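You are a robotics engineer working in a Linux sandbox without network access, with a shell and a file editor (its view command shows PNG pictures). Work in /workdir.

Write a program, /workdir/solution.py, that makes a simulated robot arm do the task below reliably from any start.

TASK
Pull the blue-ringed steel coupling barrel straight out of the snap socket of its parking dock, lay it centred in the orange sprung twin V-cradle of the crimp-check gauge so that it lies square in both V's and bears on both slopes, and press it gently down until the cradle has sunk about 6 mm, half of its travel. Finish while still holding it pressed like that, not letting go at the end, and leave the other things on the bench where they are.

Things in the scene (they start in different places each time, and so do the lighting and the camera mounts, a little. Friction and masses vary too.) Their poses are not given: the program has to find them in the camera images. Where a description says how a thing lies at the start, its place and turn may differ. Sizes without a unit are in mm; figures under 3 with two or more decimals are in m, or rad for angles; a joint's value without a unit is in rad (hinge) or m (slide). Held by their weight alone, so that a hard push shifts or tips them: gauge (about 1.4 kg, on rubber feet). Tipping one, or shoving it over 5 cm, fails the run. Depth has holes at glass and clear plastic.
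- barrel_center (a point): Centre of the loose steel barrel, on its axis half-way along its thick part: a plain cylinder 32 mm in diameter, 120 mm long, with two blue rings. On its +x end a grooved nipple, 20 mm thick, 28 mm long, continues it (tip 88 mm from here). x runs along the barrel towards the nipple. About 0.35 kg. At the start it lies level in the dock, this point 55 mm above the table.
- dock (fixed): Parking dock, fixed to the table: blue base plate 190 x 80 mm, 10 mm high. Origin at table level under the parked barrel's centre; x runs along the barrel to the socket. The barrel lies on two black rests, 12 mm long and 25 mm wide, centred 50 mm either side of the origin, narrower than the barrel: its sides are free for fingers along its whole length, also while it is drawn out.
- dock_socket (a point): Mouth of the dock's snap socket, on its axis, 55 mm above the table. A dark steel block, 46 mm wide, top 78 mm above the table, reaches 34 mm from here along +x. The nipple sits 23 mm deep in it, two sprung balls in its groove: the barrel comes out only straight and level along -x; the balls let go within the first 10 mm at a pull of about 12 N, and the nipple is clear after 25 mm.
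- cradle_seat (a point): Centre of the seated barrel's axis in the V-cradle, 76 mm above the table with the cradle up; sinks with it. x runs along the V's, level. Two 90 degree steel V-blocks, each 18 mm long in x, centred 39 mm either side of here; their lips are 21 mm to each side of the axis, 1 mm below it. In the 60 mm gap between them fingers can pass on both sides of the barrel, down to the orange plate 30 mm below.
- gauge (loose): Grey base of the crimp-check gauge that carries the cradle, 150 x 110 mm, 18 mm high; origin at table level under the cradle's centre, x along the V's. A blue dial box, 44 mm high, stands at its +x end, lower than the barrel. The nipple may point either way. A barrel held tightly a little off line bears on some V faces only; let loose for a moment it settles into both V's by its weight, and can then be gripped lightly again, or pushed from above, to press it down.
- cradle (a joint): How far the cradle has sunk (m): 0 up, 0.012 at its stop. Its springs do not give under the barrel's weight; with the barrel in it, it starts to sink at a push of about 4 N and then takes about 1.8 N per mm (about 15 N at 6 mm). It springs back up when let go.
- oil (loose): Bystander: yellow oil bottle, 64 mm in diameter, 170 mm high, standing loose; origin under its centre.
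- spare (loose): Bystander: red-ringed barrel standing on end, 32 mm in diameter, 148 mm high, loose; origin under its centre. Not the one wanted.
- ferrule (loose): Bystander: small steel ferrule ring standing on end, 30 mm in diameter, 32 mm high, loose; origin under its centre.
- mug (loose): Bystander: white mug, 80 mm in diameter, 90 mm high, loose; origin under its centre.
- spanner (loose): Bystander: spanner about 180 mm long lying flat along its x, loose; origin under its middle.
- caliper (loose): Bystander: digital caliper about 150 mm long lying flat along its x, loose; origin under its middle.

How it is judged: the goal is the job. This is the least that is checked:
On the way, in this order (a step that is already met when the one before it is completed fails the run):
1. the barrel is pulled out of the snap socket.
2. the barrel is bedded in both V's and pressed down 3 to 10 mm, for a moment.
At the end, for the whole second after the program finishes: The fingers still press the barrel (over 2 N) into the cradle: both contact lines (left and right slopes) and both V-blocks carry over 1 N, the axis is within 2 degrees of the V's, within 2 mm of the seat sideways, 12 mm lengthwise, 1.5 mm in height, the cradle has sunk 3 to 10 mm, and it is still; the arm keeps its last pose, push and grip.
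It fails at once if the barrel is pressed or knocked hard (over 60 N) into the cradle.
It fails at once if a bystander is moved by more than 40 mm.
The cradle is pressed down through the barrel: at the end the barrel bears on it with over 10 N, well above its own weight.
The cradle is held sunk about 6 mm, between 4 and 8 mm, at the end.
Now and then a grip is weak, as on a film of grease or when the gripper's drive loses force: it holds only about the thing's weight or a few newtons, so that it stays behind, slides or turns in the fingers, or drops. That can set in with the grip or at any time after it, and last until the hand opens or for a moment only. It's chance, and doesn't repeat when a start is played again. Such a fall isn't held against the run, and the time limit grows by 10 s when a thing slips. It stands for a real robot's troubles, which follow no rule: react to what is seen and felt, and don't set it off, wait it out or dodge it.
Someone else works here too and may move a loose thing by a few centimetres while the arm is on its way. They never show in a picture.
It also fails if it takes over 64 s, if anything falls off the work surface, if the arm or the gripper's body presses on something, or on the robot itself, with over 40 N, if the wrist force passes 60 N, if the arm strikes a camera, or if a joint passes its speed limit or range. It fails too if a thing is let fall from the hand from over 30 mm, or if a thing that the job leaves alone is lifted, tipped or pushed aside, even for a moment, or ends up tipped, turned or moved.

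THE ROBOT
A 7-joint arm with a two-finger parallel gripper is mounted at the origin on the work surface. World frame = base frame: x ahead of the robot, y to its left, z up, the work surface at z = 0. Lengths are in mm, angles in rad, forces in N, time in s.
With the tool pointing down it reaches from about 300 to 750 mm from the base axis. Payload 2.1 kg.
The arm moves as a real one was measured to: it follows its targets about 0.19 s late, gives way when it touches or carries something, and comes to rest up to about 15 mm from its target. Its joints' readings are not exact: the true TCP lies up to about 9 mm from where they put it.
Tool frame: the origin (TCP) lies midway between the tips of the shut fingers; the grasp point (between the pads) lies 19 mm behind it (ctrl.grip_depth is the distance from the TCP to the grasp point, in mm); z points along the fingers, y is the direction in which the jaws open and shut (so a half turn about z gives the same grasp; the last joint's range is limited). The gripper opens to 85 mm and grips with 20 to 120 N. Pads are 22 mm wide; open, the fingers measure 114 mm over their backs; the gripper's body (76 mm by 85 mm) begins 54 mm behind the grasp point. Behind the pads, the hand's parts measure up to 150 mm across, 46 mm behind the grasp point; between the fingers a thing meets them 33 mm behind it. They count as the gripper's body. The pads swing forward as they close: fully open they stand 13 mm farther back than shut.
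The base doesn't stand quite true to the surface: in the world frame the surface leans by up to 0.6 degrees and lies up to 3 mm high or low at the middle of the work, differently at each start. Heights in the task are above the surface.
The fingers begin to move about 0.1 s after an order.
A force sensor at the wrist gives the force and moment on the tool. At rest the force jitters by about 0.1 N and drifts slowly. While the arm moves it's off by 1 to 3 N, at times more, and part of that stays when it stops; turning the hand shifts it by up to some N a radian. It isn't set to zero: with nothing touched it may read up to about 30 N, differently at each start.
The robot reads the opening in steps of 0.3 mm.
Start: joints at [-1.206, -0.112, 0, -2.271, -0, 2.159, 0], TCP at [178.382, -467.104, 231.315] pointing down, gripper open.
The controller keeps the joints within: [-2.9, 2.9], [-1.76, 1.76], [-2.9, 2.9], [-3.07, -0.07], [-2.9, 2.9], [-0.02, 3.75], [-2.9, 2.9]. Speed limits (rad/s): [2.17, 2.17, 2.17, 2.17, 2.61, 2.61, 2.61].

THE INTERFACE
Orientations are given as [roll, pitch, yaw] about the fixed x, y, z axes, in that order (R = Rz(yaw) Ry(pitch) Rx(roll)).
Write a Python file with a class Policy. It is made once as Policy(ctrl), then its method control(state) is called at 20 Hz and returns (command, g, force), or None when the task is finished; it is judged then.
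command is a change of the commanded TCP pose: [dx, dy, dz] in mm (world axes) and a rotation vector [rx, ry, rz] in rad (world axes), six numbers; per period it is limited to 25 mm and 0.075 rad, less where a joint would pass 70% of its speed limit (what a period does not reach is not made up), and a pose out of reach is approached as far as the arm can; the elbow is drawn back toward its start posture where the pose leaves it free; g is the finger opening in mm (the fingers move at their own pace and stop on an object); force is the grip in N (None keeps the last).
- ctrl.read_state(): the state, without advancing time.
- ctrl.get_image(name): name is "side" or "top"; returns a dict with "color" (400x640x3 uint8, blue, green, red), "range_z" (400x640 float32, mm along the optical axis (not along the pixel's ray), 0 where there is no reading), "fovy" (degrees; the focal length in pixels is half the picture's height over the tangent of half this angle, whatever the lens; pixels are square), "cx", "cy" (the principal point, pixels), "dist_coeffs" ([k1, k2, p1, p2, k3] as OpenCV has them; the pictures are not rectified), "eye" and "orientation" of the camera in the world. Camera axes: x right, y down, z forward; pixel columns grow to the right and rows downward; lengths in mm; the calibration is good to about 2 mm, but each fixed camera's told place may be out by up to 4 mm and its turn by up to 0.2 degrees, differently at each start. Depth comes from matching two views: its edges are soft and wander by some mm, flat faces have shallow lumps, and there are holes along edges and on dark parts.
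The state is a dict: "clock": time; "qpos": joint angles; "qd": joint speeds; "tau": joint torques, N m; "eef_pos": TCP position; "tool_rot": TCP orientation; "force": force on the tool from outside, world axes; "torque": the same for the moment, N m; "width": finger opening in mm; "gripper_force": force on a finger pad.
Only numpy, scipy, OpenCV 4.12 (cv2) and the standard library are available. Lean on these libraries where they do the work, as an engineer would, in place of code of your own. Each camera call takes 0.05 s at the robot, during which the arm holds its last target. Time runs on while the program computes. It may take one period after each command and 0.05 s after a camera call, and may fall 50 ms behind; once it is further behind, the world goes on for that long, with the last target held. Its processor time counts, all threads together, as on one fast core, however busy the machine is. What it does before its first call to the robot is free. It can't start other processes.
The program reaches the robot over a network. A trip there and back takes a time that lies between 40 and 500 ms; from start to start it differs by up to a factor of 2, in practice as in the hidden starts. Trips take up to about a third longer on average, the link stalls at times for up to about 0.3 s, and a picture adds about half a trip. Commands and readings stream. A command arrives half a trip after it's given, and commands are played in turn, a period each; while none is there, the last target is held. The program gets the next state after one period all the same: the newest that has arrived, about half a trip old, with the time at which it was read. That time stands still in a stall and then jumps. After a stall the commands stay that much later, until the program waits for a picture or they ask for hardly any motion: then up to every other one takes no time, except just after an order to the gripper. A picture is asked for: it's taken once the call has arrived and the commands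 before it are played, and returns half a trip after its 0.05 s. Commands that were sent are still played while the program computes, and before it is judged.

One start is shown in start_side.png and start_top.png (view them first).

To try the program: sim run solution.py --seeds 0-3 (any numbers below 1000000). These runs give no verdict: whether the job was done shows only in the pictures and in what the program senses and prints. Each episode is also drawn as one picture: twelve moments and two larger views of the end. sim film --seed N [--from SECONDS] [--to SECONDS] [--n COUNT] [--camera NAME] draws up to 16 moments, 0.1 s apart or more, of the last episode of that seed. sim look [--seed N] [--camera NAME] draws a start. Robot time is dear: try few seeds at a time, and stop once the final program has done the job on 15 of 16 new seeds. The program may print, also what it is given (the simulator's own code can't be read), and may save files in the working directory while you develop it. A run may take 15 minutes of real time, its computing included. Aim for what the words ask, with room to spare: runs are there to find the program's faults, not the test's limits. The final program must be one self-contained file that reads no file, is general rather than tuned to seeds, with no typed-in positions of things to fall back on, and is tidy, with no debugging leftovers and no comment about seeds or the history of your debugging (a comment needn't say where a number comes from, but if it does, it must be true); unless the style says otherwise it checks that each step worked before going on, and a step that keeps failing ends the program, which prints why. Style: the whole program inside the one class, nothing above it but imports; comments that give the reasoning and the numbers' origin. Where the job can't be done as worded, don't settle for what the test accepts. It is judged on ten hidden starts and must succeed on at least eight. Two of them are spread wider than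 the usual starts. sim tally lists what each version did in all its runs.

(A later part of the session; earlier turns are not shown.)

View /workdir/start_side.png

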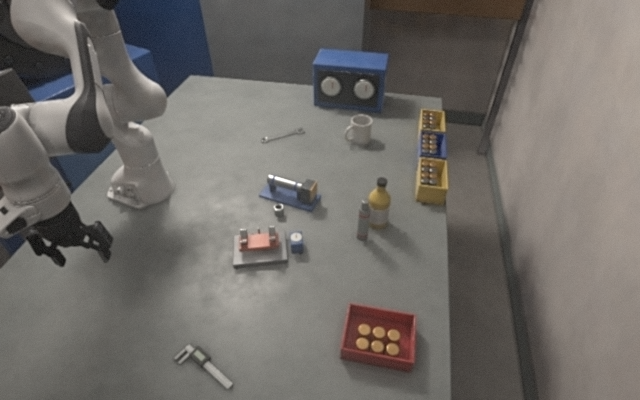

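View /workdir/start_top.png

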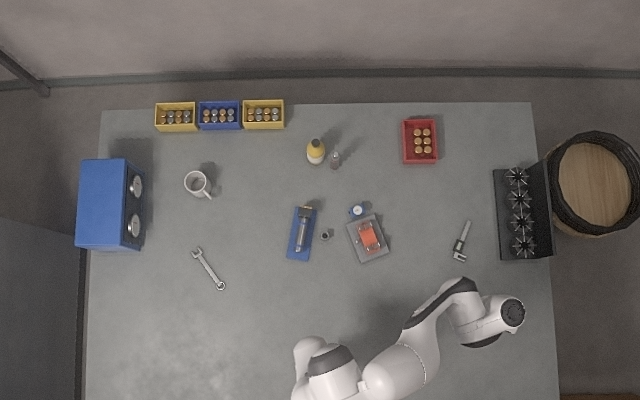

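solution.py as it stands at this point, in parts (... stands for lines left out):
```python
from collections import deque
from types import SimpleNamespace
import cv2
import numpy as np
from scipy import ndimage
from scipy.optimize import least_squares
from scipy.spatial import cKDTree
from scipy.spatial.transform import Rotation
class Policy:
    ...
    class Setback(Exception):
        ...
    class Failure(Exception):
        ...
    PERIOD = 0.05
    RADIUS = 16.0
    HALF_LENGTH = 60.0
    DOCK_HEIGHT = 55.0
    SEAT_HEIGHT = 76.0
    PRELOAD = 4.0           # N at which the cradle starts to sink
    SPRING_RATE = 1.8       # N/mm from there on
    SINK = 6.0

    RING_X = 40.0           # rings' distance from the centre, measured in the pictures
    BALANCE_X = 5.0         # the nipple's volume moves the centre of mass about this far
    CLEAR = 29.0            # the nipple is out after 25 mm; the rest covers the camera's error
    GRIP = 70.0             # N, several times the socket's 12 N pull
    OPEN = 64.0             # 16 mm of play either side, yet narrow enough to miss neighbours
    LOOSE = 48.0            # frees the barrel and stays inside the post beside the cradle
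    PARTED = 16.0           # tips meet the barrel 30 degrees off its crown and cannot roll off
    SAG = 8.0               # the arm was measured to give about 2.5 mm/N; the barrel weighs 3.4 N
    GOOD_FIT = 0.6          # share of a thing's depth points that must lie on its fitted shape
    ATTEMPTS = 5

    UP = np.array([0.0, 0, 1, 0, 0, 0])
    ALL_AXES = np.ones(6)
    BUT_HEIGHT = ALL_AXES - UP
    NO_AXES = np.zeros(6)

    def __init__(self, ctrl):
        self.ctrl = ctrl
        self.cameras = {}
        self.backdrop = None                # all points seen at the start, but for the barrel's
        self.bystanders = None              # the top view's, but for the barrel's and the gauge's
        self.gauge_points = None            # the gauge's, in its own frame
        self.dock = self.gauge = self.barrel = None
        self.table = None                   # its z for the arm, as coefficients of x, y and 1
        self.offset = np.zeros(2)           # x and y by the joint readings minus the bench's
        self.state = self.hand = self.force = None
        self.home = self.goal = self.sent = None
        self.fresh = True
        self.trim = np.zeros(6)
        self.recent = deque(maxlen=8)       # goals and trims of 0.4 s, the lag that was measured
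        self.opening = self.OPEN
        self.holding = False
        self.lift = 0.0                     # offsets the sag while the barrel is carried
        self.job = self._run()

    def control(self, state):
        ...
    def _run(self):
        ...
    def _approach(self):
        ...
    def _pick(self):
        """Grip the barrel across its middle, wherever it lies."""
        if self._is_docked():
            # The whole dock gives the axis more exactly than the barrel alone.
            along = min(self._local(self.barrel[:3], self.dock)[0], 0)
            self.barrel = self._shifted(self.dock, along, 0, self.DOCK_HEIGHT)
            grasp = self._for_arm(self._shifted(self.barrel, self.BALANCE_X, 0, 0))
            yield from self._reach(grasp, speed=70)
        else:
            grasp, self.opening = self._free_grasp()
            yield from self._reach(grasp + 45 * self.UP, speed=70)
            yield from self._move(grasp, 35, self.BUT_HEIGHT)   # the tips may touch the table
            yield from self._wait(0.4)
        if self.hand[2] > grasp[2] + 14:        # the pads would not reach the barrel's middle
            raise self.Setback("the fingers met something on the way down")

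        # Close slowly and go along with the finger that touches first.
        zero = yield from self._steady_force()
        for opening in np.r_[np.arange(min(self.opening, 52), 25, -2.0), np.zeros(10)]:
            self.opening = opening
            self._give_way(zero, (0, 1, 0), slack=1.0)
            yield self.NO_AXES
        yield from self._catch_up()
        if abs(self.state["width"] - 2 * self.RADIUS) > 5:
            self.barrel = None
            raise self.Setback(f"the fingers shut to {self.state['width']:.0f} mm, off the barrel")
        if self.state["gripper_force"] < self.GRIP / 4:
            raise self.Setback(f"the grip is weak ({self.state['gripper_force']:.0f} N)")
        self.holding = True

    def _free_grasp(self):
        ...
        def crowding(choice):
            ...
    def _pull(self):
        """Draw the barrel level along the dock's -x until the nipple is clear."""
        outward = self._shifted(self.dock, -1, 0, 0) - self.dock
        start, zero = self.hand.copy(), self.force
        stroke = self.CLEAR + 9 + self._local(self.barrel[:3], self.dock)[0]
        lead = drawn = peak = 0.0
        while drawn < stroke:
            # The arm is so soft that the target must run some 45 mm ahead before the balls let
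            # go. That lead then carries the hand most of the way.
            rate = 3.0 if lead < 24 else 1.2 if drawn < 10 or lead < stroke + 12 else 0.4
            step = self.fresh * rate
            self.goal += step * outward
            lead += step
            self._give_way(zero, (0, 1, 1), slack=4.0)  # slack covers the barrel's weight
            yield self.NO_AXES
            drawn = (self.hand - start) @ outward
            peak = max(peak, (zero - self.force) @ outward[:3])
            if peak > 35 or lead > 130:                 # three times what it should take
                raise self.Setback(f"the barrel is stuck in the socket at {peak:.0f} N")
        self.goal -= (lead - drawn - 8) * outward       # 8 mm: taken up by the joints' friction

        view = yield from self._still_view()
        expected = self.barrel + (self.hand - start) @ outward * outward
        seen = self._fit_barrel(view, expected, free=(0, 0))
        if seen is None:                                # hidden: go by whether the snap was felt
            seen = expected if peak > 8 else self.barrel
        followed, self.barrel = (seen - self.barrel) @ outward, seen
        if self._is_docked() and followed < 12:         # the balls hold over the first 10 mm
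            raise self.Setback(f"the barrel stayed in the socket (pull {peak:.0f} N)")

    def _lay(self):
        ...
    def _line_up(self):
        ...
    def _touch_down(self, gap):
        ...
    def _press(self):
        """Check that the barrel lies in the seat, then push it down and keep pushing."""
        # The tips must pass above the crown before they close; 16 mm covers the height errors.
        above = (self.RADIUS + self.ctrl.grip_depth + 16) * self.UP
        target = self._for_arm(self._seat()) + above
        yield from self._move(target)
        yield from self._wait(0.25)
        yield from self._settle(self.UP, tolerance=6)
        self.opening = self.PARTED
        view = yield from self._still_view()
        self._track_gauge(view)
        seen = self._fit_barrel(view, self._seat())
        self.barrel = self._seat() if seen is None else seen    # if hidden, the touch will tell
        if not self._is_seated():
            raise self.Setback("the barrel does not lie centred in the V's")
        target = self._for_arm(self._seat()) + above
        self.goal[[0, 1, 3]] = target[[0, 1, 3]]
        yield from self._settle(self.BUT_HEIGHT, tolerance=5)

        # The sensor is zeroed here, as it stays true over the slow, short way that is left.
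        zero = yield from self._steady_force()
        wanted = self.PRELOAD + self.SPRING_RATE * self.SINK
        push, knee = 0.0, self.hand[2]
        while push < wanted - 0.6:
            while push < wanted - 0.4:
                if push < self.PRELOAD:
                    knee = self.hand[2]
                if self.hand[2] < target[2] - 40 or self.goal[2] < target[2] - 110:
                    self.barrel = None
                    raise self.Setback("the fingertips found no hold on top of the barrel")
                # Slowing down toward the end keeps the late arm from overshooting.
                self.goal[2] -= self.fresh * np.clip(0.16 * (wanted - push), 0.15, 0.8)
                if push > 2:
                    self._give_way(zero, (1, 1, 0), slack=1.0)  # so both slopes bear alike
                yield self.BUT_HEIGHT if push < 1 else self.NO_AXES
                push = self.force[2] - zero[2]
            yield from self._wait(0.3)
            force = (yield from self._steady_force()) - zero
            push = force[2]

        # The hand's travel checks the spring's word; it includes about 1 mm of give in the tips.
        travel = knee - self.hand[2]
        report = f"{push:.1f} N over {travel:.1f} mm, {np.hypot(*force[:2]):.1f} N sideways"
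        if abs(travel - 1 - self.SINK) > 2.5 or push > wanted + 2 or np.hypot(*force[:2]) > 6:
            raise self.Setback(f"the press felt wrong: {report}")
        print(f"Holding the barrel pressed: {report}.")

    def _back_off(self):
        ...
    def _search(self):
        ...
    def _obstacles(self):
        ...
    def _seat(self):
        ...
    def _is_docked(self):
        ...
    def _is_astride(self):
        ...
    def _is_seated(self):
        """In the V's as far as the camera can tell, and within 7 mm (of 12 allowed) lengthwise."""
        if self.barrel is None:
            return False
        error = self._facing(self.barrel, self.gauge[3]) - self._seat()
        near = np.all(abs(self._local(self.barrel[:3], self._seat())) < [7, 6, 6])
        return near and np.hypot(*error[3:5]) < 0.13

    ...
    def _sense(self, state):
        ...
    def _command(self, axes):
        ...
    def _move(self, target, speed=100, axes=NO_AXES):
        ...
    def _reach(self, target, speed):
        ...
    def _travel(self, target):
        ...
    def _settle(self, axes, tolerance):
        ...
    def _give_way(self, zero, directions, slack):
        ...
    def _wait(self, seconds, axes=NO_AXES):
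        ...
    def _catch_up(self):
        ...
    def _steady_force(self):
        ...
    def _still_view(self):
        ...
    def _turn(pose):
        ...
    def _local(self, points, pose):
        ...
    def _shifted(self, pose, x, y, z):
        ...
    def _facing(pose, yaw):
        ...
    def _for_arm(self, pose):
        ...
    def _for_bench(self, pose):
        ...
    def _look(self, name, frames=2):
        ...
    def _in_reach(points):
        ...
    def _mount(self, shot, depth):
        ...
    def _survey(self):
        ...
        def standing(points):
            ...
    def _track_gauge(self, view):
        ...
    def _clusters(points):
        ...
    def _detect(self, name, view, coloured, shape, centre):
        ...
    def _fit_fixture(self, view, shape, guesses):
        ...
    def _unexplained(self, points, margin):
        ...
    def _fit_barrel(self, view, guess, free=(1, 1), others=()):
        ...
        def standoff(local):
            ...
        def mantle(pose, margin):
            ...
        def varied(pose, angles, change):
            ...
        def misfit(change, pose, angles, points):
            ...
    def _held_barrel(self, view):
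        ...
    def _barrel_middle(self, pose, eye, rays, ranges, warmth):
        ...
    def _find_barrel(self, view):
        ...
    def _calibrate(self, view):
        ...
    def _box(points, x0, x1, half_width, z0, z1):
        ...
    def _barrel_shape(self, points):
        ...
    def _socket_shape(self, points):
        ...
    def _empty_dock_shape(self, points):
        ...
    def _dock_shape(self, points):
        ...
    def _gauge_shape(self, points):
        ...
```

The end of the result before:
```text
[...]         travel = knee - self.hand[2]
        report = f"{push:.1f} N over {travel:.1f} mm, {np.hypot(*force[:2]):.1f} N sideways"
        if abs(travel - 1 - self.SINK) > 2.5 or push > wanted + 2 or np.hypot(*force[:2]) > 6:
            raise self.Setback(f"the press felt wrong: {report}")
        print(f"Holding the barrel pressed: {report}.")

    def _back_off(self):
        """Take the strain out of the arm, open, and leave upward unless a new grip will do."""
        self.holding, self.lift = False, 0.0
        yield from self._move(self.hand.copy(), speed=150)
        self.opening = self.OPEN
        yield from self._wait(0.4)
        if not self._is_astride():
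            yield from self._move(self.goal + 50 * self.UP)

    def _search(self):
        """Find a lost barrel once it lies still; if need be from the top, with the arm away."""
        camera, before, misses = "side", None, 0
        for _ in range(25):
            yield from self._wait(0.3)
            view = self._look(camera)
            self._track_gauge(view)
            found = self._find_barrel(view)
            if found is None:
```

```bash
cd /workdir; python3 - <<'E'
s=open('solution.py').read()
def r(a,b):
    global s
    assert s.count(a)==1,a
    s=s.replace(a,b)
r("< [7, 6, 6])","< [7, 7, 6])")
r("np.hypot(*error[3:5]) < 0.13","np.hypot(*error[3:5]) < 0.15")
r("target[2] - 40 or","target[2] - 46 or")
r("ATTEMPTS = 5","ATTEMPTS = 6")
r("        while push < wanted - 0.6:\n","        while push < wanted - 0.6:      # judged again at rest, where the sensor is steadier\n")
r("            # go. That lead then carries the hand most of the way.\n","            # go: briskly at first, then gently. That lead carries the hand most of the way.\n")
r("30 degrees off its crown and cannot roll off","30 degrees either side of its crown, like a V")
r("""        self.fresh = True
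""","""        self.fresh = True                   # False while the link stalls: feedback then waits
""")
open('solution.py','w').write(s)
E
cat > dev/tilt.py <<'E'

_B2 = Policy
class Policy(_B2):
    def _reach(s,t,speed):
        if not s.holding and s._is_docked(): t=t+[0,0,0,0,-.35,0]
        yield from super()._reach(t,speed)
E
cat solution.py dev/wrap.py dev/tilt.py > dev/tt.py; sim run dev/tt.py --seeds 19-20; sed -n '330,$p' solution.py
```

```text
seed 19: ran (32.31 s, 0.48 s of it while the program computed)
  peaks (forces smoothed over 0.04 s; joint_speed as a share of its limit): {'wrist_N': 17.98, 'joint_speed': 0.66}
  printed:
      4.8 _approach [-0.0, -0.3, -1.2, -0.1, 1.3] in hand [6.0, -4.0, -81.5, 0.3, 0.5] off [ 0.8 -3.5]
      11.4 _pull [-39.1, -0.1, -0.6, 0.0, 0.0] in hand [-3.5, -1.4, 0.6, 0.1, 21.4] off [ 0.8 -3.5]
      15.6 _held_barrel [-6.7, -7.7, 60.0, -0.4, 19.9] in hand [-3.2, -0.4, -1.7, 0.0, 19.9] off [ 2.3 -2.1]
      17.9 _held_barrel [-1.8, -3.2, 52.8, -0.0, 1.4] in hand [-1.3, 0.4, -2.6, 0.0, 21.3] off [6.9 1.2]
      20.5 _held_barrel [0.2, -1.9, 26.7, 0.1, -1.2] in hand [-1.1, -1.6, -2.4, 0.0, 20.2] off [6.7 0.9]
      25.0 _press [3.0, -0.8, 1.0, -0.4, -0.3] in hand [-9.0, -1.6, -48.6, 0.8, 2.6] off [ 6.8 -0.9]
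    Holding the barrel pressed: 14.4 N over 7.6 mm, 2.9 N sideways.
      30.3 control [4.1, -2.5, -6.7, 1.8, -1.9] in hand [5.2, -0.3, -38.2, 1.8, -2.4] off [ 6.8 -0.9]
      dock [ 624. -195.  -25.] gauge [627. 243.   2.]
    log 02401966
seed 20: ran (30.66 s, 0.47 s of it while the program computed)
  peaks (forces smoothed over 0.04 s; joint_speed as a share of its limit): {'wrist_N': 17.99, 'joint_speed': 0.7}; upsets: ['gauge was moved 26 mm at 13.1 s']
  printed:
      4.7 _approach [0.5, 0.4, -0.6, 0.5, -0.3] in hand [6.1, -3.4, -82.9, 0.2, -0.8] off [ 1.2 -1.9]
      11.3 _pull [-40.1, -2.0, -0.9, 0.0, 0.0] in hand [-4.7, -0.8, 0.2, -0.7, 21.9] off [ 1.2 -1.9]
      GAUGE MOVED [-11.4, 22.2, 0.0, 0.4, 0.0]
      14.6 _held_barrel [-4.3, -28.8, 32.2, -0.8, 21.1] in hand [-4.9, -1.5, -2.6, 0.0, 22.1] off [4.1 0.1]
      17.8 _held_barrel [-1.8, -2.6, 48.1, 0.5, -0.0] in hand [-3.6, -2.7, -2.3, 0.0, 22.2] off [6.  1.6]
      21.0 _held_barrel [1.6, 0.7, 19.7, -0.1, 0.0] in hand [-1.0, 0.2, -2.5, 0.0, 22.2] off [7.4 4.3]
      25.1 _press [1.5, -2.2, -1.1, 0.4, 2.3] in hand [-7.7, -3.9, -44.4, -0.6, 4.3] off [7.9 3.2]
    Holding the barrel pressed: 14.6 N over 6.4 mm, 3.1 N sideways.
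      28.6 control [2.5, -1.3, -6.4, 0.2, 2.7] in hand [1.4, -0.2, -38.2, 0.5, 2.5] off [7.9 3.2]
      dock [ 481. -170.    1.] gauge [499. 245.  27.]
    log 02394334
seed 19 drawn, picture: /workdir/pics/film_32_19.png
seed 20 drawn, picture: /workdir/pics/film_32_20.png
2 run
            if found is None:
                misses += 1
                if misses == 3:
                    yield from self._travel(self.home)
                    camera = "top"
            elif before is not None and np.linalg.norm((found - before)[:3]) < 4:
                if not 280 < np.hypot(*found[:2]) < 790:
                    raise self.Failure("the barrel has rolled out of reach")
                self.barrel = found
                return
            before = found
        raise self.Failure("the barrel is not to be seen lying still anywhere")

    def _obstacles(self):
        gauge = self.gauge[:3] + self._turn(self.gauge).apply(self.gauge_points)
        return np.vstack([self.bystanders, gauge])

    def _seat(self):
        return self.gauge + self.SEAT_HEIGHT * self.UP

    def _is_docked(self):
        along, across, height = self._local(self.barrel[:3], self.dock)
        return -self.CLEAR < along < 15 and np.hypot(across, height - self.DOCK_HEIGHT) < 12

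    def _is_astride(self):
        """The fingers stand either side of the docked barrel and can slide along it."""
        if self.barrel is None or not self._is_docked():
            return False
        place = self._local(self._for_bench(self.hand)[:3], self.barrel)
        return np.all(abs(place) < [self.HALF_LENGTH + 20, 10, 15])

    def _is_seated(self):
        """In the V's as far as the camera can tell, and within 7 mm (of 12 allowed) lengthwise."""
        if self.barrel is None:
            return False
        error = self._facing(self.barrel, self.gauge[3]) - self._seat()
        near = np.all(abs(self._local(self.barrel[:3], self._seat())) < [7, 7, 6])
        return near and np.hypot(*error[3:5]) < 0.15

    # ------------------------------------------------------------------ motion

    def _sense(self, state):
        self.fresh = self.state is None or state["clock"] > self.state["clock"]
        self.state, self.force = state, np.array(state["force"])
        turn = Rotation.from_euler("xyz", state["tool_rot"]) * Rotation.from_euler("x", np.pi)
        point = state["eef_pos"] + turn.apply([0, 0, self.ctrl.grip_depth])
        self.hand = np.r_[point, turn.as_euler("ZYX")]

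    def _command(self, axes):
        """The step to the goal plus a trim, which integrates away the arm's sag and friction.

        The readings are late, so they are compared with the goal of their time, and trim that
        cannot show in them yet counts as done. Otherwise the loop would hunt.
        """
        scale = np.array([1, 1, 1, 0.004, 0.004, 0.004])    # 1 mm at the hand's 250 mm length
        self.recent.append((self.goal.copy(), self.trim))
        goal_then, trim_then = self.recent[0]
        error = goal_then - self.hand - (self.trim - trim_then)
        step = self.fresh * axes * np.clip(0.2 * error, -scale, scale)
        self.trim = np.clip(self.trim + step, -25 * scale, 25 * scale)
        old, self.sent = self.sent, self.goal + self.trim + self.lift * self.UP
        tips = [self._shifted(pose, 0, 0, -self.ctrl.grip_depth)[:3] for pose in (old, self.sent)]
        return np.r_[tips[1] - tips[0], (self._turn(self.sent) * self._turn(old).inv()).as_rotvec()]

    def _move(self, target, speed=100, axes=NO_AXES):
        """Ease the goal along a straight line; speed is the mean, the peak is 1.6 times that."""
        start, change = self.goal.copy(), target - self.goal
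        seconds = max(np.linalg.norm(change[:3]) / speed, np.linalg.norm(change[3:]) / 0.7, 0.3)
        for phase in np.linspace(0, np.pi, int(seconds / self.PERIOD) + 2)[1:]:
            self.goal = start + change * (1 - np.cos(phase)) / 2
            yield axes

    def _reach(self, target, speed):
        """Go to a pose exactly, trimming on the way, while the joints are not stuck."""
        yield from self._move(target, speed, self.BUT_HEIGHT)
        yield from self._wait(0.35, self.BUT_HEIGHT)
        yield from self._settle(self.ALL_AXES, tolerance=1.5)

    def _travel(self, target):
        """Go up, across and down, as low as the things under the way allow."""
        way = np.linspace(self.goal[:2], target[:2], 30)
        # The barrel's tip reaches 88 mm from the hand, and things may be moved a little.
        points = self._obstacles()
        under = cKDTree(way).query(points[:, :2])[0] < 125
        height = max(points[under, 2].max(initial=0) + 55, target[2])
        if self.goal[2] < height - 10:
            yield from self._move(self.goal + (height - self.goal[2]) * self.UP, speed=120)
            yield from self._wait(0.15)
        yield from self._move(target + (height - target[2]) * self.UP, speed=270)
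        if height > target[2] + 10:
            yield from self._wait(0.15)
            yield from self._move(target, speed=120)
        yield from self._wait(0.2)

    def _settle(self, axes, tolerance):
        """Trim for up to 1.5 s; what is left then is caught by the next look or touch."""
        allowed = tolerance * np.array([1, 1, 1.5, 0.007, 0.007, 0.01])
        for _ in range(30):
            if np.all(abs(self.goal - self.hand) * axes < allowed):
                return
            yield axes

    def _give_way(self, zero, directions, slack):
        """Move the goal with the force beyond the slack (N), along the chosen axes of the hand."""
        force = self._turn(self.goal).inv().apply(self.force - zero) * directions
        step = np.clip(0.12 * (force - np.clip(force, -slack, slack)), -0.8, 0.8)
        self.goal = self._shifted(self.goal, *(self.fresh * step))

    def _wait(self, seconds, axes=NO_AXES):
        for _ in range(round(seconds / self.PERIOD)):
            yield axes

    def _catch_up(self):
        """A picture is taken only after all commands are played, so it ends any backlog."""
        self.ctrl.get_image("side")
        yield from self._wait(0.1)

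    def _steady_force(self):
        samples = []
        while len(samples) < 4:
            yield self.NO_AXES
            if self.fresh:
                samples.append(self.force)
        return np.mean(samples, axis=0)

    def _still_view(self):
        """A side view with the arm at rest, and the hand's pose brought up to date with it."""
        yield from self._wait(0.2)
        view = self._look("side")
        yield self.NO_AXES
        return view

    # ------------------------------------------------------------------ frames

    @staticmethod
    def _turn(pose):
        return Rotation.from_euler("ZYX", pose[3:])

    def _local(self, points, pose):
        return (points - pose[:3]) @ self._turn(pose).as_matrix()

    def _shifted(self, pose, x, y, z):
        """The pose moved along its own axes."""
        return np.r_[pose[:3] + self._turn(pose).apply([x, y, z]), pose[3:]]

    @staticmethod
    def _facing(pose, yaw):
        """The same axis, pointing whichever way is nearer to the given yaw."""
        flips = round((pose[3] - yaw) / np.pi)
        return np.r_[pose[:3], pose[3] - flips * np.pi, pose[4] * (-1) ** flips, 0]

    def _for_arm(self, pose):
        """A bench pose for the hand; facing away from the base keeps the last joint mid-range."""
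        pose = self._facing(pose, np.arctan2(pose[1], pose[0]))
        return pose + np.r_[self.offset, self.table @ [*pose[:2], 1], 0, 0, 0]

    def _for_bench(self, pose):
        return pose - np.r_[self.offset, self.table @ [*pose[:2], 1], 0, 0, 0]

    # ------------------------------------------------------------------ vision

    def _look(self, name, frames=2):
        """The points over the bench with their colours relative to the table's grey."""
        shots = [self.ctrl.get_image(name) for _ in range(frames)]
        depths = np.array([shot["range_z"] for shot in shots]).reshape(frames, -1)
        depth = depths.sum(0) / np.maximum((depths > 0).sum(0), 1)
        colour = sum(shot["color"].reshape(-1, 3).astype(np.float32) for shot in shots) / frames
        if name not in self.cameras:
            self.cameras[name] = self._mount(shots[0], depth)
        camera = self.cameras[name]
        points = camera.eye + camera.rays * depth[:, None]
        keep = (depth > 0) & self._in_reach(points) & (points[:, 2] > -20)
        points, colour = points[keep], colour[keep]
        blue, green, red = (colour / np.median(colour[abs(points[:, 2]) < 4][::10], axis=0)).T
        return SimpleNamespace(
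            eye=camera.eye, points=points,
            warmth=(red - blue) / (red + blue + 0.1),       # above 0 reddish, below 0 bluish
            yellow=(green - blue) / np.maximum(red - blue, 0.01))   # 0 red, 1 yellow

    @staticmethod
    def _in_reach(points):
        """The arm's reach, widened by the size of the things."""
        radius = np.hypot(points[:, 0], points[:, 1])
        return (points[:, 0] > 0) & (radius > 170) & (radius < 900)

    def _mount(self, shot, depth):
        """A camera's eye and pixel rays, with z counted from the table as it sees it."""
        rows, columns = shot["range_z"].shape
        focal = rows / 2 / np.tan(np.radians(shot["fovy"]) / 2)
        matrix = np.array([[focal, 0, shot["cx"]], [0, focal, shot["cy"]], [0, 0, 1]])
        pixels = np.mgrid[:columns, :rows].T.reshape(-1, 1, 2).astype(np.float32)
        flat = cv2.undistortPoints(pixels, matrix, np.array(shot["dist_coeffs"]))[:, 0]
        rays = Rotation.from_euler("xyz", shot["orientation"]).apply(np.insert(flat, 2, 1, axis=1))
        eye = np.array(shot["eye"], float)
        points = (eye + rays * depth[:, None])[::3]
        points = points[self._in_reach(points) & (abs(points[:, 2]) < 25)]
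        basis, inside = np.c_[points[:, :2], np.ones(len(points))], np.ones(len(points), bool)
        for _ in range(6):
            plane = np.linalg.lstsq(basis[inside], points[inside, 2], rcond=None)[0]
            height = points[:, 2] - basis @ plane
            inside = abs(height) < 2.5 * height[inside].std()
        eye[2] -= plane @ [*eye[:2], 1]
        rays[:, 2] -= rays[:, :2] @ plane[:2]
        return SimpleNamespace(eye=eye, rays=rays, plane=plane)

    def _survey(self):
        """Find dock and gauge from the top, where nothing hides them; refine from the side."""
        top, side = self._look("top"), self._look("side")
        height = top.points[:, 2]
        blue = (top.warmth < -0.12) & (height < 20)
        orange = (top.warmth > 0.17) & (abs(top.yellow - 0.28) < 0.23) & (abs(height - 46) < 9)
        coarse = (self._detect("dock", top, blue, self._dock_shape, centre=13),
                  self._detect("gauge", top, orange, self._gauge_shape, centre=0))
        fine = []
        for shape, pose in zip((self._dock_shape, self._gauge_shape), coarse):
            refined, share = self._fit_fixture(side, shape, [pose])
            fine.append(refined if share > self.GOOD_FIT else pose)
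        shift = np.r_[np.mean(np.subtract(fine, coarse), axis=0)[:2], 0, 0, 0, 0]
        self.cameras["top"].eye = top.eye + shift[:3]
        # The side camera's depth was measured to be half as noisy: four times the weight.
        self.dock, self.gauge = 0.8 * np.array(fine) + 0.2 * (np.array(coarse) + shift)
        self.offset = -shift[:2] / 2
        # The cameras' heights are about as uncertain as the table's: believe half.
        self.table = (self.cameras["top"].plane + self.cameras["side"].plane) / 2
        self.table[2] -= self.table @ [*(self.dock + self.gauge)[:2] / 2, 1] / 2

        parked = self._fit_barrel(side, self.dock + self.DOCK_HEIGHT * self.UP)
        if parked is not None:      # lengthwise, the rings are a sharper mark than the dock
            along = np.clip(self._local(parked[:3], self.dock)[0], -5, 5)
            self.dock = self._shifted(self.dock, along, 0, 0)
        self.barrel = self.dock + self.DOCK_HEIGHT * self.UP

        def standing(points):
            """Points off the table and off the barrel; only the arm is taller than 190 mm."""
            points = points[(points[:, 2] > 10) & (points[:, 2] < 190)]
            return points[self._barrel_shape(self._local(points, self.barrel)) > 10]

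        points = standing(top.points + shift[:3])
        self.backdrop = cKDTree(np.vstack([points, standing(side.points)]))
        local = self._local(points, self.gauge)
        on_gauge = self._gauge_shape(local) < 9
        self.bystanders, self.gauge_points = points[~on_gauge], local[on_gauge]

    def _track_gauge(self, view):
        """Someone may have moved the gauge by a few cm. If it is hidden, its last place stands."""
        steps = range(-60, 61, 15)
        guesses = [self._shifted(self.gauge, x, y, 0) for x in steps for y in steps]
        pose, share = self._fit_fixture(view, self._gauge_shape, guesses)
        if share > self.GOOD_FIT:
            self.gauge = pose

    @staticmethod
    def _clusters(points):
        """The five largest groups of points that hang together in plan, on a 10 mm grid."""
        if len(points) == 0:
            return []
        cells = tuple(((points[:, :2] - points[:, :2].min(0)) // 10).astype(int).T)
        grid = np.zeros(np.max(cells, axis=1) + 1, bool)
        grid[cells] = True
        labels = ndimage.label(ndimage.binary_dilation(grid), np.ones((3, 3)))[0][cells]
        sizes = np.bincount(labels)
        return [points[labels == label] for label in np.argsort(-sizes)[:5] if sizes[label] >= 30]

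    def _detect(self, name, view, coloured, shape, centre):
        """Colour only proposes places; the depth, which glare and shade leave alone, decides.

        centre is the x of the coloured plate's middle in the thing's own frame.
        """
        best, best_share = None, self.GOOD_FIT
        for patch in self._clusters(view.points[coloured]):
            middle = cv2.minAreaRect(patch[:, :2].astype(np.float32))[0]
            guesses = [self._shifted(np.r_[middle, 0, yaw, 0, 0], -centre, 0, 0)
                       for yaw in np.radians(np.arange(-180, 180, 15))]
            pose, share = self._fit_fixture(view, shape, guesses)
            if share > best_share:
                best, best_share = pose, share
        if best is None:
            raise self.Failure(f"the {name} is not to be seen")
        return best

    def _fit_fixture(self, view, shape, guesses):
        """Slide and turn a shape from the best guess; also tell what share of its points fit."""
        distance = np.linalg.norm(view.points[:, :2] - np.mean(guesses, axis=0)[:2], axis=1)
        points = view.points[(distance < 190) & (view.points[:, 2] < 82)]
        sample = points[::len(points) // 1000 + 1]
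        guess = min(guesses, key=lambda g: np.minimum(abs(shape(self._local(sample, g))), 20).sum())
        x, y, _ = self._local(points, guess).T
        points = points[(abs(x - 20) < 125) & (abs(y) < 75)]    # encloses dock or gauge
        if len(points) < 100:
            return guess, 0.0
        fit = least_squares(
            lambda q: shape(self._local(points, np.r_[q[:2], 0, q[2], 0, 0])), guess[[0, 1, 3]],
            loss="cauchy", f_scale=3, x_scale=[1, 1, 0.015], ftol=1e-4, max_nfev=30)
        pose = np.r_[fit.x[:2], 0, fit.x[2], 0, 0]
        footprint = shape(self._local(points, pose) * [1, 1, 0] + [0, 0, 5]) < 0
        return pose, np.sum(abs(fit.fun[footprint]) < 5) / max(footprint.sum(), 100)

    def _unexplained(self, points, margin):
        """The points that belong to neither table, dock, gauge nor fingers."""
        fingers = self._box(self._local(points, self._for_bench(self.hand)), -12, 12, 75, -20, 60)
        dock = self._empty_dock_shape(self._local(points, self.dock))
        gauge = self._gauge_shape(self._local(points, self.gauge))
        return points[np.min([fingers, dock, gauge, points[:, 2] - 10], axis=0) > margin]

    def _fit_barrel(self, view, guess, free=(1, 1), others=()):
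        """The barrel's pose near a guess, or None if no barrel shows there.

        free says whether yaw and pitch are fitted; others are further (guess, free) to try.
        """
        rays = view.points - view.eye
        ranges = np.linalg.norm(rays, axis=1)
        rays /= ranges[:, None]
        near = np.linalg.norm(np.cross(rays, guess[:3] - view.eye), axis=1) < 130
        near[near] = self._socket_shape(self._local(view.points[near], self.dock)) > 7
        rays, ranges, warmth = rays[near], ranges[near], view.warmth[near]
        steel = self._unexplained(view.points[near], 3)

        def standoff(local):
            """Distance from the mantle, with a nipple at both ends, as it may point either way."""
            radius = np.where(abs(local[:, 0]) < self.HALF_LENGTH, self.RADIUS, 10)
            return np.hypot(local[:, 1], local[:, 2]) - radius

        def mantle(pose, margin):
            """Points on the upper half, where no rests are, and not close to a shoulder."""
            local = self._local(steel, pose)
            x, z = abs(local[:, 0]), local[:, 2]
            plain = (x < 88) & (abs(x - self.HALF_LENGTH) > margin) & (z > 4 - margin)
            return steel[plain & (abs(standoff(local)) < margin)]

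        def varied(pose, angles, change):
            return self._shifted(pose, 0, *change[:2]) + np.r_[0, 0, 0, change[2:] * angles / 50, 0]

        def misfit(change, pose, angles, points):
            """The small last terms keep the pose where the points do not decide it."""
            return np.r_[standoff(self._local(points, varied(pose, angles, change))), 0.05 * change]

        best, best_score = None, 0.0
        for start, angles in [(guess, free), *others]:
            pose = max((start + rise * self.UP for rise in (0, -8, 8)),
                       key=lambda tried: len(mantle(tried, 4)))
            for margin in (8, 5, 4):
                points = mantle(pose, margin)
                if len(points) < 25:
                    break
                fit = least_squares(misfit, np.zeros(4), args=(pose, angles, points), loss="cauchy",
                                    f_scale=margin / 3, x_scale=5, ftol=1e-3, max_nfev=10)
                pose = varied(pose, angles, fit.x)
                along, rings = self._barrel_middle(pose, view.eye, rays, ranges, warmth)
                pose = self._shifted(pose, along, 0, 0)
            else:
                local = self._local(mantle(pose, 4), pose)
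                shown = 5 * len(np.unique(local[:, 0] // 5))
                # A fit with more freedom always looks a little better, so it must win clearly.
                score = np.exp(-(standoff(local) / 2.5) ** 2).sum() + rings
                score *= 0.9 if any(angles) else 1
                if score > best_score and shown >= 40 and pose[2] > self.RADIUS / 2:
                    best, best_score = pose, score
        return best

    def _held_barrel(self, view):
        """The pads fix the barrel's yaw, but it may have slid or swung between them.

        If it is hidden it is taken to be where it was gripped, and touch has to confirm that.
        """
        guess = self._for_bench(self.hand) * [1, 1, 1, 1, 1, 0]
        swung = [(np.r_[guess[:4], pitch, 0], (0, 1)) for pitch in np.linspace(-1.2, 1.2, 9)]
        seen = self._fit_barrel(view, guess, free=(0, 0), others=swung)
        return guess if seen is None else seen

    def _barrel_middle(self, pose, eye, rays, ranges, warmth):
        """Where the middle lies along a known axis, by ends and rings, and how well rings match.

        A ray that stops on the mantle votes for barrel there, one that passes through votes
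        against, and one that stops short, on a finger for instance, says nothing.
        """
        origin, rays = self._local(eye, pose), rays @ self._turn(pose).as_matrix()
        slope = np.hypot(rays[:, 1], rays[:, 2])
        closest = -(rays[:, 1:] @ origin[1:]) / slope ** 2
        miss = np.linalg.norm(origin[1:] + closest[:, None] * rays[:, 1:], axis=1)
        hit = closest - np.sqrt(np.maximum(self.RADIUS ** 2 - miss ** 2, 0)) / slope
        used = (miss < 9) & (ranges - hit > -7)     # away from the outline, where depth is soft
        beyond, x = (ranges - hit)[used], (origin[0] + hit * rays[:, 0])[used]
        vote = np.clip((6 - beyond) / 2, -1, 1)     # the nipple lies 6 mm below the mantle
        if not np.any(vote > 0):
            return 0.0, 0.0
        # In the pictures the rings are 0.05 to 0.2 bluer than the steel.
        grey = min(np.median(warmth[used][vote > 0]), 0)
        blue = np.clip((grey - warmth[used]) / 0.03, 0, 6) * (vote > 0)
        middles = np.arange(-55, 55, 0.5)
        distance = abs(x - middles[:, None])
        ends = np.clip((self.HALF_LENGTH - distance) / 8 + 0.5, 0, 1) @ vote
        rings = np.exp(-((distance - self.RING_X) / 5) ** 2) @ blue
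        best = np.argmax(ends + rings - 0.05 * abs(middles))    # a tie goes to the guess
        return middles[best], rings[best]

    def _find_barrel(self, view):
        """Look for the barrel among the points that were not there at the start."""
        points = view.points[(view.points[:, 2] > 18) & (view.points[:, 2] < 120)]
        points = self._unexplained(points[self.backdrop.query(points)[0] > 8], 7)
        for patch in self._clusters(points):
            middle = patch.mean(0)
            axis = np.linalg.svd(patch - middle, full_matrices=False)[2][0]
            sight = (middle - view.eye) / np.linalg.norm(middle - view.eye)
            centre = middle + 0.75 * self.RADIUS * sight    # the axis lies behind what is seen
            pose = self._fit_barrel(
                view, np.r_[centre, np.arctan2(axis[1], axis[0]), -np.arcsin(axis[2]), 0])
            if pose is not None:
                local = self._local(view.points, pose)
                on = self._barrel_shape(local) < 4
                ring = abs(abs(local[:, 0]) - self.RING_X) < 5
                blue = view.warmth < -0.05
                # Grey with blue rings: neither the red-ringed spare nor a piece of the dock.
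                if np.sum(blue & on & ring) >= 5 and np.median(view.warmth[on]) > -0.12:
                    return pose
        return None

    def _calibrate(self, view):
        """See where the hand really is, which the joints tell only to 9 mm.

        The fingers are too thin for the depth camera. The wrist shows well from every side: in
        the pictures it is a cylinder 87 mm across, from 203 to 232 mm above the grasp point.
        """
        hand = self._for_bench(self.hand)
        x, y, z = self._local(view.points, hand).T
        points = np.c_[x, y][(z > 203) & (z < 232) & (np.hypot(x, y) < 60)]
        if len(points) < 40:
            return
        shift = least_squares(lambda centre: np.linalg.norm(points - centre, axis=1) - 43.5,
                              np.zeros(2), loss="cauchy", f_scale=2, x_scale=5).x
        if np.hypot(*shift) < 18:   # more than joints and camera together can be out
            self.offset -= (self._shifted(hand, *shift, 0) - hand)[:2]

    # ------------------------------------------------------------------ shapes
    # Signed distances in each thing's own frame. The sizes are the task's, except these, fitted
    # to depth pictures: the place of the dock's plate, the socket's back, the orange plate, the
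    # V-blocks' width and the dial box's plan.

    @staticmethod
    def _box(points, x0, x1, half_width, z0, z1):
        half = [(x1 - x0) / 2, half_width, (z1 - z0) / 2]
        excess = abs(points - [(x0 + x1) / 2, 0, (z0 + z1) / 2]) - half
        return np.linalg.norm(np.maximum(excess, 0), axis=1) + np.minimum(excess.max(1), 0)

    def _barrel_shape(self, points):
        x, y, z = points.T
        return np.maximum(abs(x) - self.HALF_LENGTH, np.hypot(y, z) - self.RADIUS)

    def _socket_shape(self, points):
        return self._box(points, 65, 101, 23, -30, 78)

    def _empty_dock_shape(self, points):
        return np.min([
            points[:, 2],                                           # table
            self._box(points, -82, 108, 40, -30, 10),               # plate
            self._box(abs(points), 44, 56, 12.5, -30, 39),          # both rests
            self._socket_shape(points),
        ], axis=0)

    def _dock_shape(self, points):
        barrel = self._barrel_shape(points - [0, 0, self.DOCK_HEIGHT])
        return np.minimum(self._empty_dock_shape(points), barrel)

    def _gauge_shape(self, points):
        slopes = (points[:, 2] - self.SEAT_HEIGHT - abs(points[:, 1])) / np.sqrt(2) + self.RADIUS
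        return np.min([
            points[:, 2],                                           # table
            self._box(points, -75, 75, 55, -30, 18),                # base
            self._box(points, -55, 55, 26, 22, 46),                 # orange plate on its springs
            self._box(points, 86, 123, 25, -30, 44),                # dial box
            np.maximum(self._box(abs(points), 30, 48, 25, 46, 75), slopes),     # both V-blocks
        ], axis=0)
```

```bash
cd /workdir; python3 - <<'E'
import pickle,glob,numpy as np
np.set_printoptions(precision=2,suppress=True,linewidth=200)
lim=np.array([2.17]*4+[2.61]*3)
for f in sorted(glob.glob('data/r_*')):
    L,_=pickle.load(open(f,'rb'));q=np.array([abs(l['qd'])/lim for l in L]);i=q.max(1).argmax();print(f[7:15],'%.1f'%L[i]['clock'],L[i]['ph'][:22],q[i])
L,_=pickle.load(open('data/r_02394334.pkl','rb'))
for l in L:
    if 11.9<l['clock']<14.2: print('%.2f'%l['clock'],l['qd'],l['hand'][:3].round(),l['sent'][:3].round())
E
```

```text
02078037 23.0 _lay/_travel/_move [0.22 0.26 0.01 0.35 0.09 0.09 0.1 ]
02188398 12.7 _lay/_travel/_move [0.19 0.2  0.21 0.26 0.   0.03 0.39]
02208960 23.3 _approach/_travel/_mov [0.08 0.   0.01 0.07 0.   0.08 0.48]
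02229398 12.3 _lay/_travel/_move [0.25 0.05 0.19 0.04 0.04 0.   0.04]
02239418 32.6 _lay/_travel/_move [0.22 0.23 0.12 0.3  0.07 0.06 0.49]
02253425 3.4 _pick/_travel/_move [0.15 0.36 0.08 0.31 0.2  0.   0.22]
02266947 12.2 _back_off/_move [0.22 0.11 0.15 0.15 0.   0.03 0.32]
02280735 13.0 _lay/_travel/_move [0.25 0.03 0.14 0.03 0.   0.   0.42]
02300542 14.4 _lay/_travel/_move [0.23 0.02 0.15 0.02 0.02 0.   0.37]
02329142 12.6 _lay/_travel/_move [0.18 0.25 0.07 0.33 0.05 0.07 0.02]
02337000 14.6 _lay/_travel/_move [0.25 0.02 0.07 0.04 0.03 0.   0.46]
02341679 14.7 _lay/_travel/_move [0.27 0.05 0.08 0.1  0.03 0.04 0.57]
02389817 13.3 _lay/_travel/_move [0.23 0.   0.15 0.   0.   0.01 0.27]
02394334 12.1 _lay/_travel/_wait [0.69 0.08 0.7  0.02 0.02 0.1  0.  ]
02401966 24.2 _press/_wait [0.19 0.   0.19 0.4  0.2  0.65 0.23]
02409789 22.4 _lay/_travel/_wait [0.21 0.   0.08 0.01 0.   0.   0.54]
02530032 27.0 _lay/_travel/_move [0.22 0.   0.12 0.   0.01 0.   0.37]
02560114 3.0 _approach/_travel/_mov [0.44 0.11 0.23 0.02 0.15 0.04 0.14]
02625674 18.6 _approach/_travel/_mov [0.02 0.25 0.   0.46 0.   0.24 0.06]
02667192 13.7 _lay/_travel/_move [0.27 0.09 0.11 0.14 0.05 0.03 0.58]
02685388 14.1 _lay/_travel/_move [0.23 0.01 0.17 0.   0.02 0.   0.31]
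11.92 [-1.46 -0.19  1.47 -0.02 -0.   -0.31  0.  ] [ 448. -169.   80.] [ 446. -173.  144.]
11.97 [-1.48 -0.2   1.5  -0.03  0.   -0.31  0.  ] [ 448. -169.   87.] [ 446. -173.  146.]
12.01 [-1.49 -0.2   1.51 -0.04  0.04 -0.3   0.01] [ 449. -170.   92.] [ 446. -173.  147.]
12.06 [-1.49 -0.19  1.52 -0.05  0.06 -0.28  0.  ] [ 449. -170.   97.] [ 446. -173.  147.]
12.11 [-1.49 -0.17  1.52 -0.05  0.05 -0.27  0.  ] [ 448. -170.  102.] [ 446. -173.  147.]
12.17 [-1.47 -0.15  1.49 -0.06  0.   -0.25  0.04] [ 447. -170.  107.] [ 446. -173.  147.]
12.20 [-1.41 -0.13  1.42 -0.05 -0.01 -0.23  0.07] [ 446. -171.  109.] [ 446. -172.  147.]
12.26 [-1.07 -0.11  1.05 -0.05 -0.   -0.16  0.07] [ 445. -171.  112.] [ 446. -169.  147.]
12.32 [-0.63 -0.08  0.59 -0.04 -0.02 -0.09  0.06] [ 443. -173.  114.] [ 447. -164.  147.]
12.36 [-0.39 -0.06  0.34 -0.04 -0.08 -0.05  0.08] [ 442. -173.  114.] [ 449. -157.  147.]
12.42 [-0.16 -0.03  0.13 -0.03 -0.13 -0.02  0.12] [ 441. -174.  114.] [ 451. -148.  147.]
12.47 [-0.07 -0.02  0.07 -0.03 -0.16 -0.01  0.15] [ 440. -174.  113.] [ 453. -137.  147.]
12.51 [-0.06 -0.01  0.08 -0.03 -0.18 -0.03  0.18] [ 440. -173.  113.] [ 455. -125.  147.]
12.56 [-0.06 -0.    0.16 -0.02 -0.2  -0.06  0.23] [ 440. -170.  113.] [ 458. -111.  147.]
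12.62 [-0.1  -0.01  0.27 -0.02 -0.23 -0.1   0.31] [ 440. -166.  113.] [461. -96. 147.]
12.66 [-0.12 -0.02  0.37 -0.01 -0.26 -0.14  0.38] [ 441. -161.  113.] [464. -79. 147.]
12.71 [-0.12 -0.03  0.46 -0.   -0.3  -0.17  0.46] [ 443. -153.  113.] [468. -61. 147.]
12.76 [-0.11 -0.05  0.54  0.   -0.34 -0.19  0.55] [ 445. -144.  113.] [471. -43. 147.]
12.81 [-0.05 -0.07  0.56  0.   -0.36 -0.22  0.62] [ 447. -132.  114.] [475. -23. 147.]
12.86 [-0.   -0.08  0.59  0.01 -0.37 -0.26  0.68] [ 449. -119.  113.] [479.  -4. 147.]
12.90 [ 0.07 -0.1   0.57  0.03 -0.35 -0.3   0.69] [ 450. -108.  113.] [483.  16. 147.]
12.96 [ 0.29 -0.11  0.42  0.1  -0.25 -0.36  0.64] [452. -90. 113.] [487.  37. 147.]
13.00 [ 0.5  -0.13  0.27  0.15 -0.12 -0.4   0.56] [454. -77. 112.] [491.  57. 147.]
13.06 [ 0.81 -0.17  0.04  0.23 -0.   -0.45  0.43] [456. -58. 112.] [495.  77. 147.]
13.11 [ 0.95 -0.23  0.    0.3   0.32 -0.49  0.23] [459. -40. 111.] [498.  96. 147.]
13.15 [ 1.02 -0.32  0.01  0.36  0.79 -0.53 -0.  ] [461. -25. 112.] [502. 115. 147.]
13.21 [ 0.96 -0.48  0.16  0.45  1.26 -0.6  -0.3 ] [465.  -2. 112.] [506. 132. 147.]
13.27 [ 0.79 -0.66  0.33  0.57  1.47 -0.67 -0.51] [469.  21. 114.] [509. 149. 147.]
13.31 [ 0.64 -0.76  0.45  0.65  1.43 -0.71 -0.53] [473.  37. 115.] [512. 164. 147.]
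13.36 [ 0.48 -0.85  0.53  0.72  1.26 -0.75 -0.44] [477.  57. 117.] [515. 178. 147.]
13.41 [ 0.35 -0.89  0.56  0.78  1.06 -0.77 -0.32] [482.  77. 119.] [517. 190. 147.]
13.46 [ 0.26 -0.91  0.55  0.81  0.87 -0.78 -0.21] [486.  96. 120.] [519. 201. 147.]
13.52 [ 0.19 -0.89  0.5   0.82  0.69 -0.76 -0.13] [491. 118. 121.] [521. 210. 147.]
13.56 [ 0.15 -0.87  0.46  0.81  0.59 -0.74 -0.09] [494. 133. 121.] [522. 217. 147.]
13.61 [ 0.12 -0.82  0.39  0.79  0.5  -0.71 -0.06] [497. 149. 120.] [523. 222. 147.]
13.66 [ 0.1  -0.78  0.33  0.75  0.43 -0.66 -0.05] [500. 164. 120.] [524. 225. 147.]
13.72 [ 0.08 -0.72  0.25  0.69  0.36 -0.6  -0.05] [503. 180. 118.] [524. 226. 147.]
13.76 [ 0.07 -0.66  0.19  0.65  0.33 -0.55 -0.05] [505. 190. 117.] [524. 226. 147.]
13.81 [ 0.07 -0.6   0.13  0.57  0.3  -0.48 -0.07] [507. 199. 116.] [524. 226. 147.]
13.86 [ 0.07 -0.53  0.07  0.49  0.27 -0.4  -0.08] [509. 208. 115.] [524. 226. 147.]
13.91 [ 0.08 -0.46  0.01  0.4   0.25 -0.32 -0.09] [511. 214. 114.] [524. 226. 147.]
13.97 [ 0.05 -0.36  0.    0.28  0.22 -0.21 -0.1 ] [513. 219. 112.] [524. 226. 147.]
14.02 [ 0.03 -0.28 -0.    0.19  0.2  -0.14 -0.11] [514. 221. 111.] [524. 226. 147.]
14.07 [ 0.03 -0.22 -0.04  0.12  0.18 -0.11 -0.12] [515. 223. 110.] [524. 226. 147.]
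14.12 [ 0.05 -0.17 -0.08  0.07  0.17 -0.09 -0.13] [515. 223. 108.] [524. 226. 147.]
14.17 [ 0.07 -0.14 -0.11  0.04  0.16 -0.08 -0.13] [516. 222. 108.] [524. 226. 147.]
```

```bash
cd /workdir; python3 - <<'E'
import pickle,numpy as np
np.set_printoptions(precision=2,suppress=True,linewidth=200)
L,_=pickle.load(open('data/r_02394334.pkl','rb'))
for l in L[::6]:
    if 9.5<l['clock']<13.5 or 4<l['clock']<6: print('%.2f'%l['clock'],l['qpos'],l['hand'][:3].round())
s=open('solution.py').read()
def r(a,b):
    global s
    assert s.count(a)==1,a
    s=s.replace(a,b)
r('''        """Go up, across and down, as low as the things under the way allow."""
        way = np.linspace(self.goal[:2], target[:2], 30)
        # The barrel's tip reaches 88 mm from the hand, and things may be moved a little.
        points = self._obstacles()
''','''        """Go up, across and down, as low as the things under the way allow.

        Motion cut by a joint's speed cap is lost, so the legs are checked against the readings.
        """
        way, points = np.linspace(self.goal[:2], target[:2], 30), self._obstacles()
        # The barrel's tip reaches 88 mm from the hand, and things may be moved a little.
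''')
r("""            yield from self._wait(0.15)
        yield from self._move(target + (height""","""            yield from self._settle(self.UP, tolerance=12)
        yield from self._move(target + (height""")
r("""        if height > target[2] + 10:
            yield from self._wait(0.15)
            yield from self._move(target, speed=120)
        yield from self._wait(0.2)
""","""        if height > target[2] + 10:
            yield from self._settle(self.BUT_HEIGHT, tolerance=20)
            yield from self._move(target, speed=120)
        yield from self._settle(self.ALL_AXES, tolerance=15)
""")
r('''        """Trim for up to 1.5 s; what is left then is caught by the next look or touch."""
        allowed = tolerance * np.array([1, 1, 1.5, 0.007, 0.007, 0.01])
        for _ in range(30):
            if np.all(abs(self.goal - self.hand) * axes < allowed):
                return
            yield axes
''','''        """Trim for up to 1.5 s; what is left then is caught by the next look or touch."""
        allowed = tolerance * np.array([1, 1, 1.5, 0.007, 0.007, 0.01])
        for _ in range(30):
            if np.all(abs(self.goal - self.hand) * axes < allowed):
                return
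            still_arriving = not np.allclose(self.recent[0][0], self.goal, atol=3)
            yield self.NO_AXES if still_arriving else axes
''')
r("np.clip(0.2 * error, -scale, scale)","np.clip(0.2 * error, -1.5 * scale, 1.5 * scale)")
r("-25 * scale, 25 * scale","-70 * scale, 70 * scale")
r('''wherever it lies."""
''','''wherever it lies."""
        trim = self.trim
''')
r("""            raise self.Setback("the fingers met""","""            self.trim = trim                    # what it gained since is only strain
            raise self.Setback("the fingers met""")
open('solution.py','w').write(s)
E
awk 'length>100' solution.py; sim run solution.py --seeds 100-103
```

```text
4.75 [-0.54  0.09  0.19 -2.35 -0.    2.42 -0.37] [ 477. -169.  138.]
5.06 [-0.53  0.09  0.18 -2.35 -0.01  2.44 -0.36] [ 480. -171.  139.]
5.36 [-0.52  0.1   0.17 -2.42 -0.    2.6  -0.36] [ 484. -174.  123.]
5.66 [-0.52  0.15  0.17 -2.52  0.15  2.85 -0.5 ] [ 483. -171.   91.]
5.97 [-0.65  0.23  0.34 -2.57  0.43  3.07 -0.77] [ 484. -168.   64.]
9.77 [-1.05  0.32  0.69 -2.63  0.25  3.25 -0.72] [ 482. -172.   57.]
10.07 [-1.09  0.29  0.7  -2.67  0.21  3.27 -0.69] [ 467. -173.   57.]
10.38 [-1.14  0.28  0.73 -2.7   0.17  3.27 -0.66] [ 456. -173.   57.]
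10.67 [-1.19  0.27  0.76 -2.72  0.13  3.27 -0.64] [ 450. -173.   57.]
11.35 [-1.19  0.26  0.76 -2.73  0.1   3.27 -0.61] [ 446. -173.   56.]
11.67 [-1.24  0.26  0.81 -2.73  0.09  3.24 -0.6 ] [ 445. -170.   58.]
11.97 [-1.62  0.23  1.17 -2.73  0.09  3.16 -0.6 ] [ 448. -169.   87.]
12.26 [-2.04  0.18  1.6  -2.75  0.1   3.08 -0.59] [ 445. -171.  112.]
12.56 [-2.13  0.17  1.69 -2.76  0.07  3.06 -0.56] [ 440. -170.  113.]
12.86 [-2.16  0.16  1.82 -2.76 -0.02  3.02 -0.42] [ 449. -119.  113.]
13.15 [-2.01  0.11  1.9  -2.71 -0.04  2.9  -0.28] [461. -25. 112.]
13.46 [-1.8  -0.1   2.01 -2.52  0.34  2.69 -0.39] [486.  96. 120.]
seed 100: ran (26.97 s, 0.36 s of it while the program computed)
  peaks (forces smoothed over 0.04 s; joint_speed as a share of its limit): {'wrist_N': 16.15, 'joint_speed': 0.61}
  printed:
    Holding the barrel pressed: 14.8 N over 7.9 mm, 2.5 N sideways.
seed 101: ran (28.69 s, 0.46 s of it while the program computed)
  peaks (forces smoothed over 0.04 s; joint_speed as a share of its limit): {'wrist_N': 16.82, 'joint_speed': 0.41}
  printed:
    Holding the barrel pressed: 15.0 N over 7.0 mm, 2.0 N sideways.
seed 102: ran (30.34 s, 0.5 s of it while the program computed)
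  peaks (forces smoothed over 0.04 s; joint_speed as a share of its limit): {'wrist_N': 16.45, 'joint_speed': 0.41}; upsets: ['gauge was moved 26 mm at 13.9 s']
  printed:
    Holding the barrel pressed: 15.0 N over 7.3 mm, 2.2 N sideways.
seed 103: ran (28.82 s, 0.48 s of it while the program computed)
  peaks (forces smoothed over 0.04 s; joint_speed as a share of its limit): {'wrist_N': 18.19, 'joint_speed': 0.42}; upsets: ['gauge was moved 18 mm at 5.7 s']
  printed:
    Holding the barrel pressed: 15.1 N over 7.5 mm, 3.3 N sideways.
seed 100 drawn, picture: /workdir/pics/film_36_100.png
seed 101 drawn, picture: /workdir/pics/film_36_101.png
seed 102 drawn, picture: /workdir/pics/film_36_102.png
seed 103 drawn, picture: /workdir/pics/film_36_103.png
4 run
```

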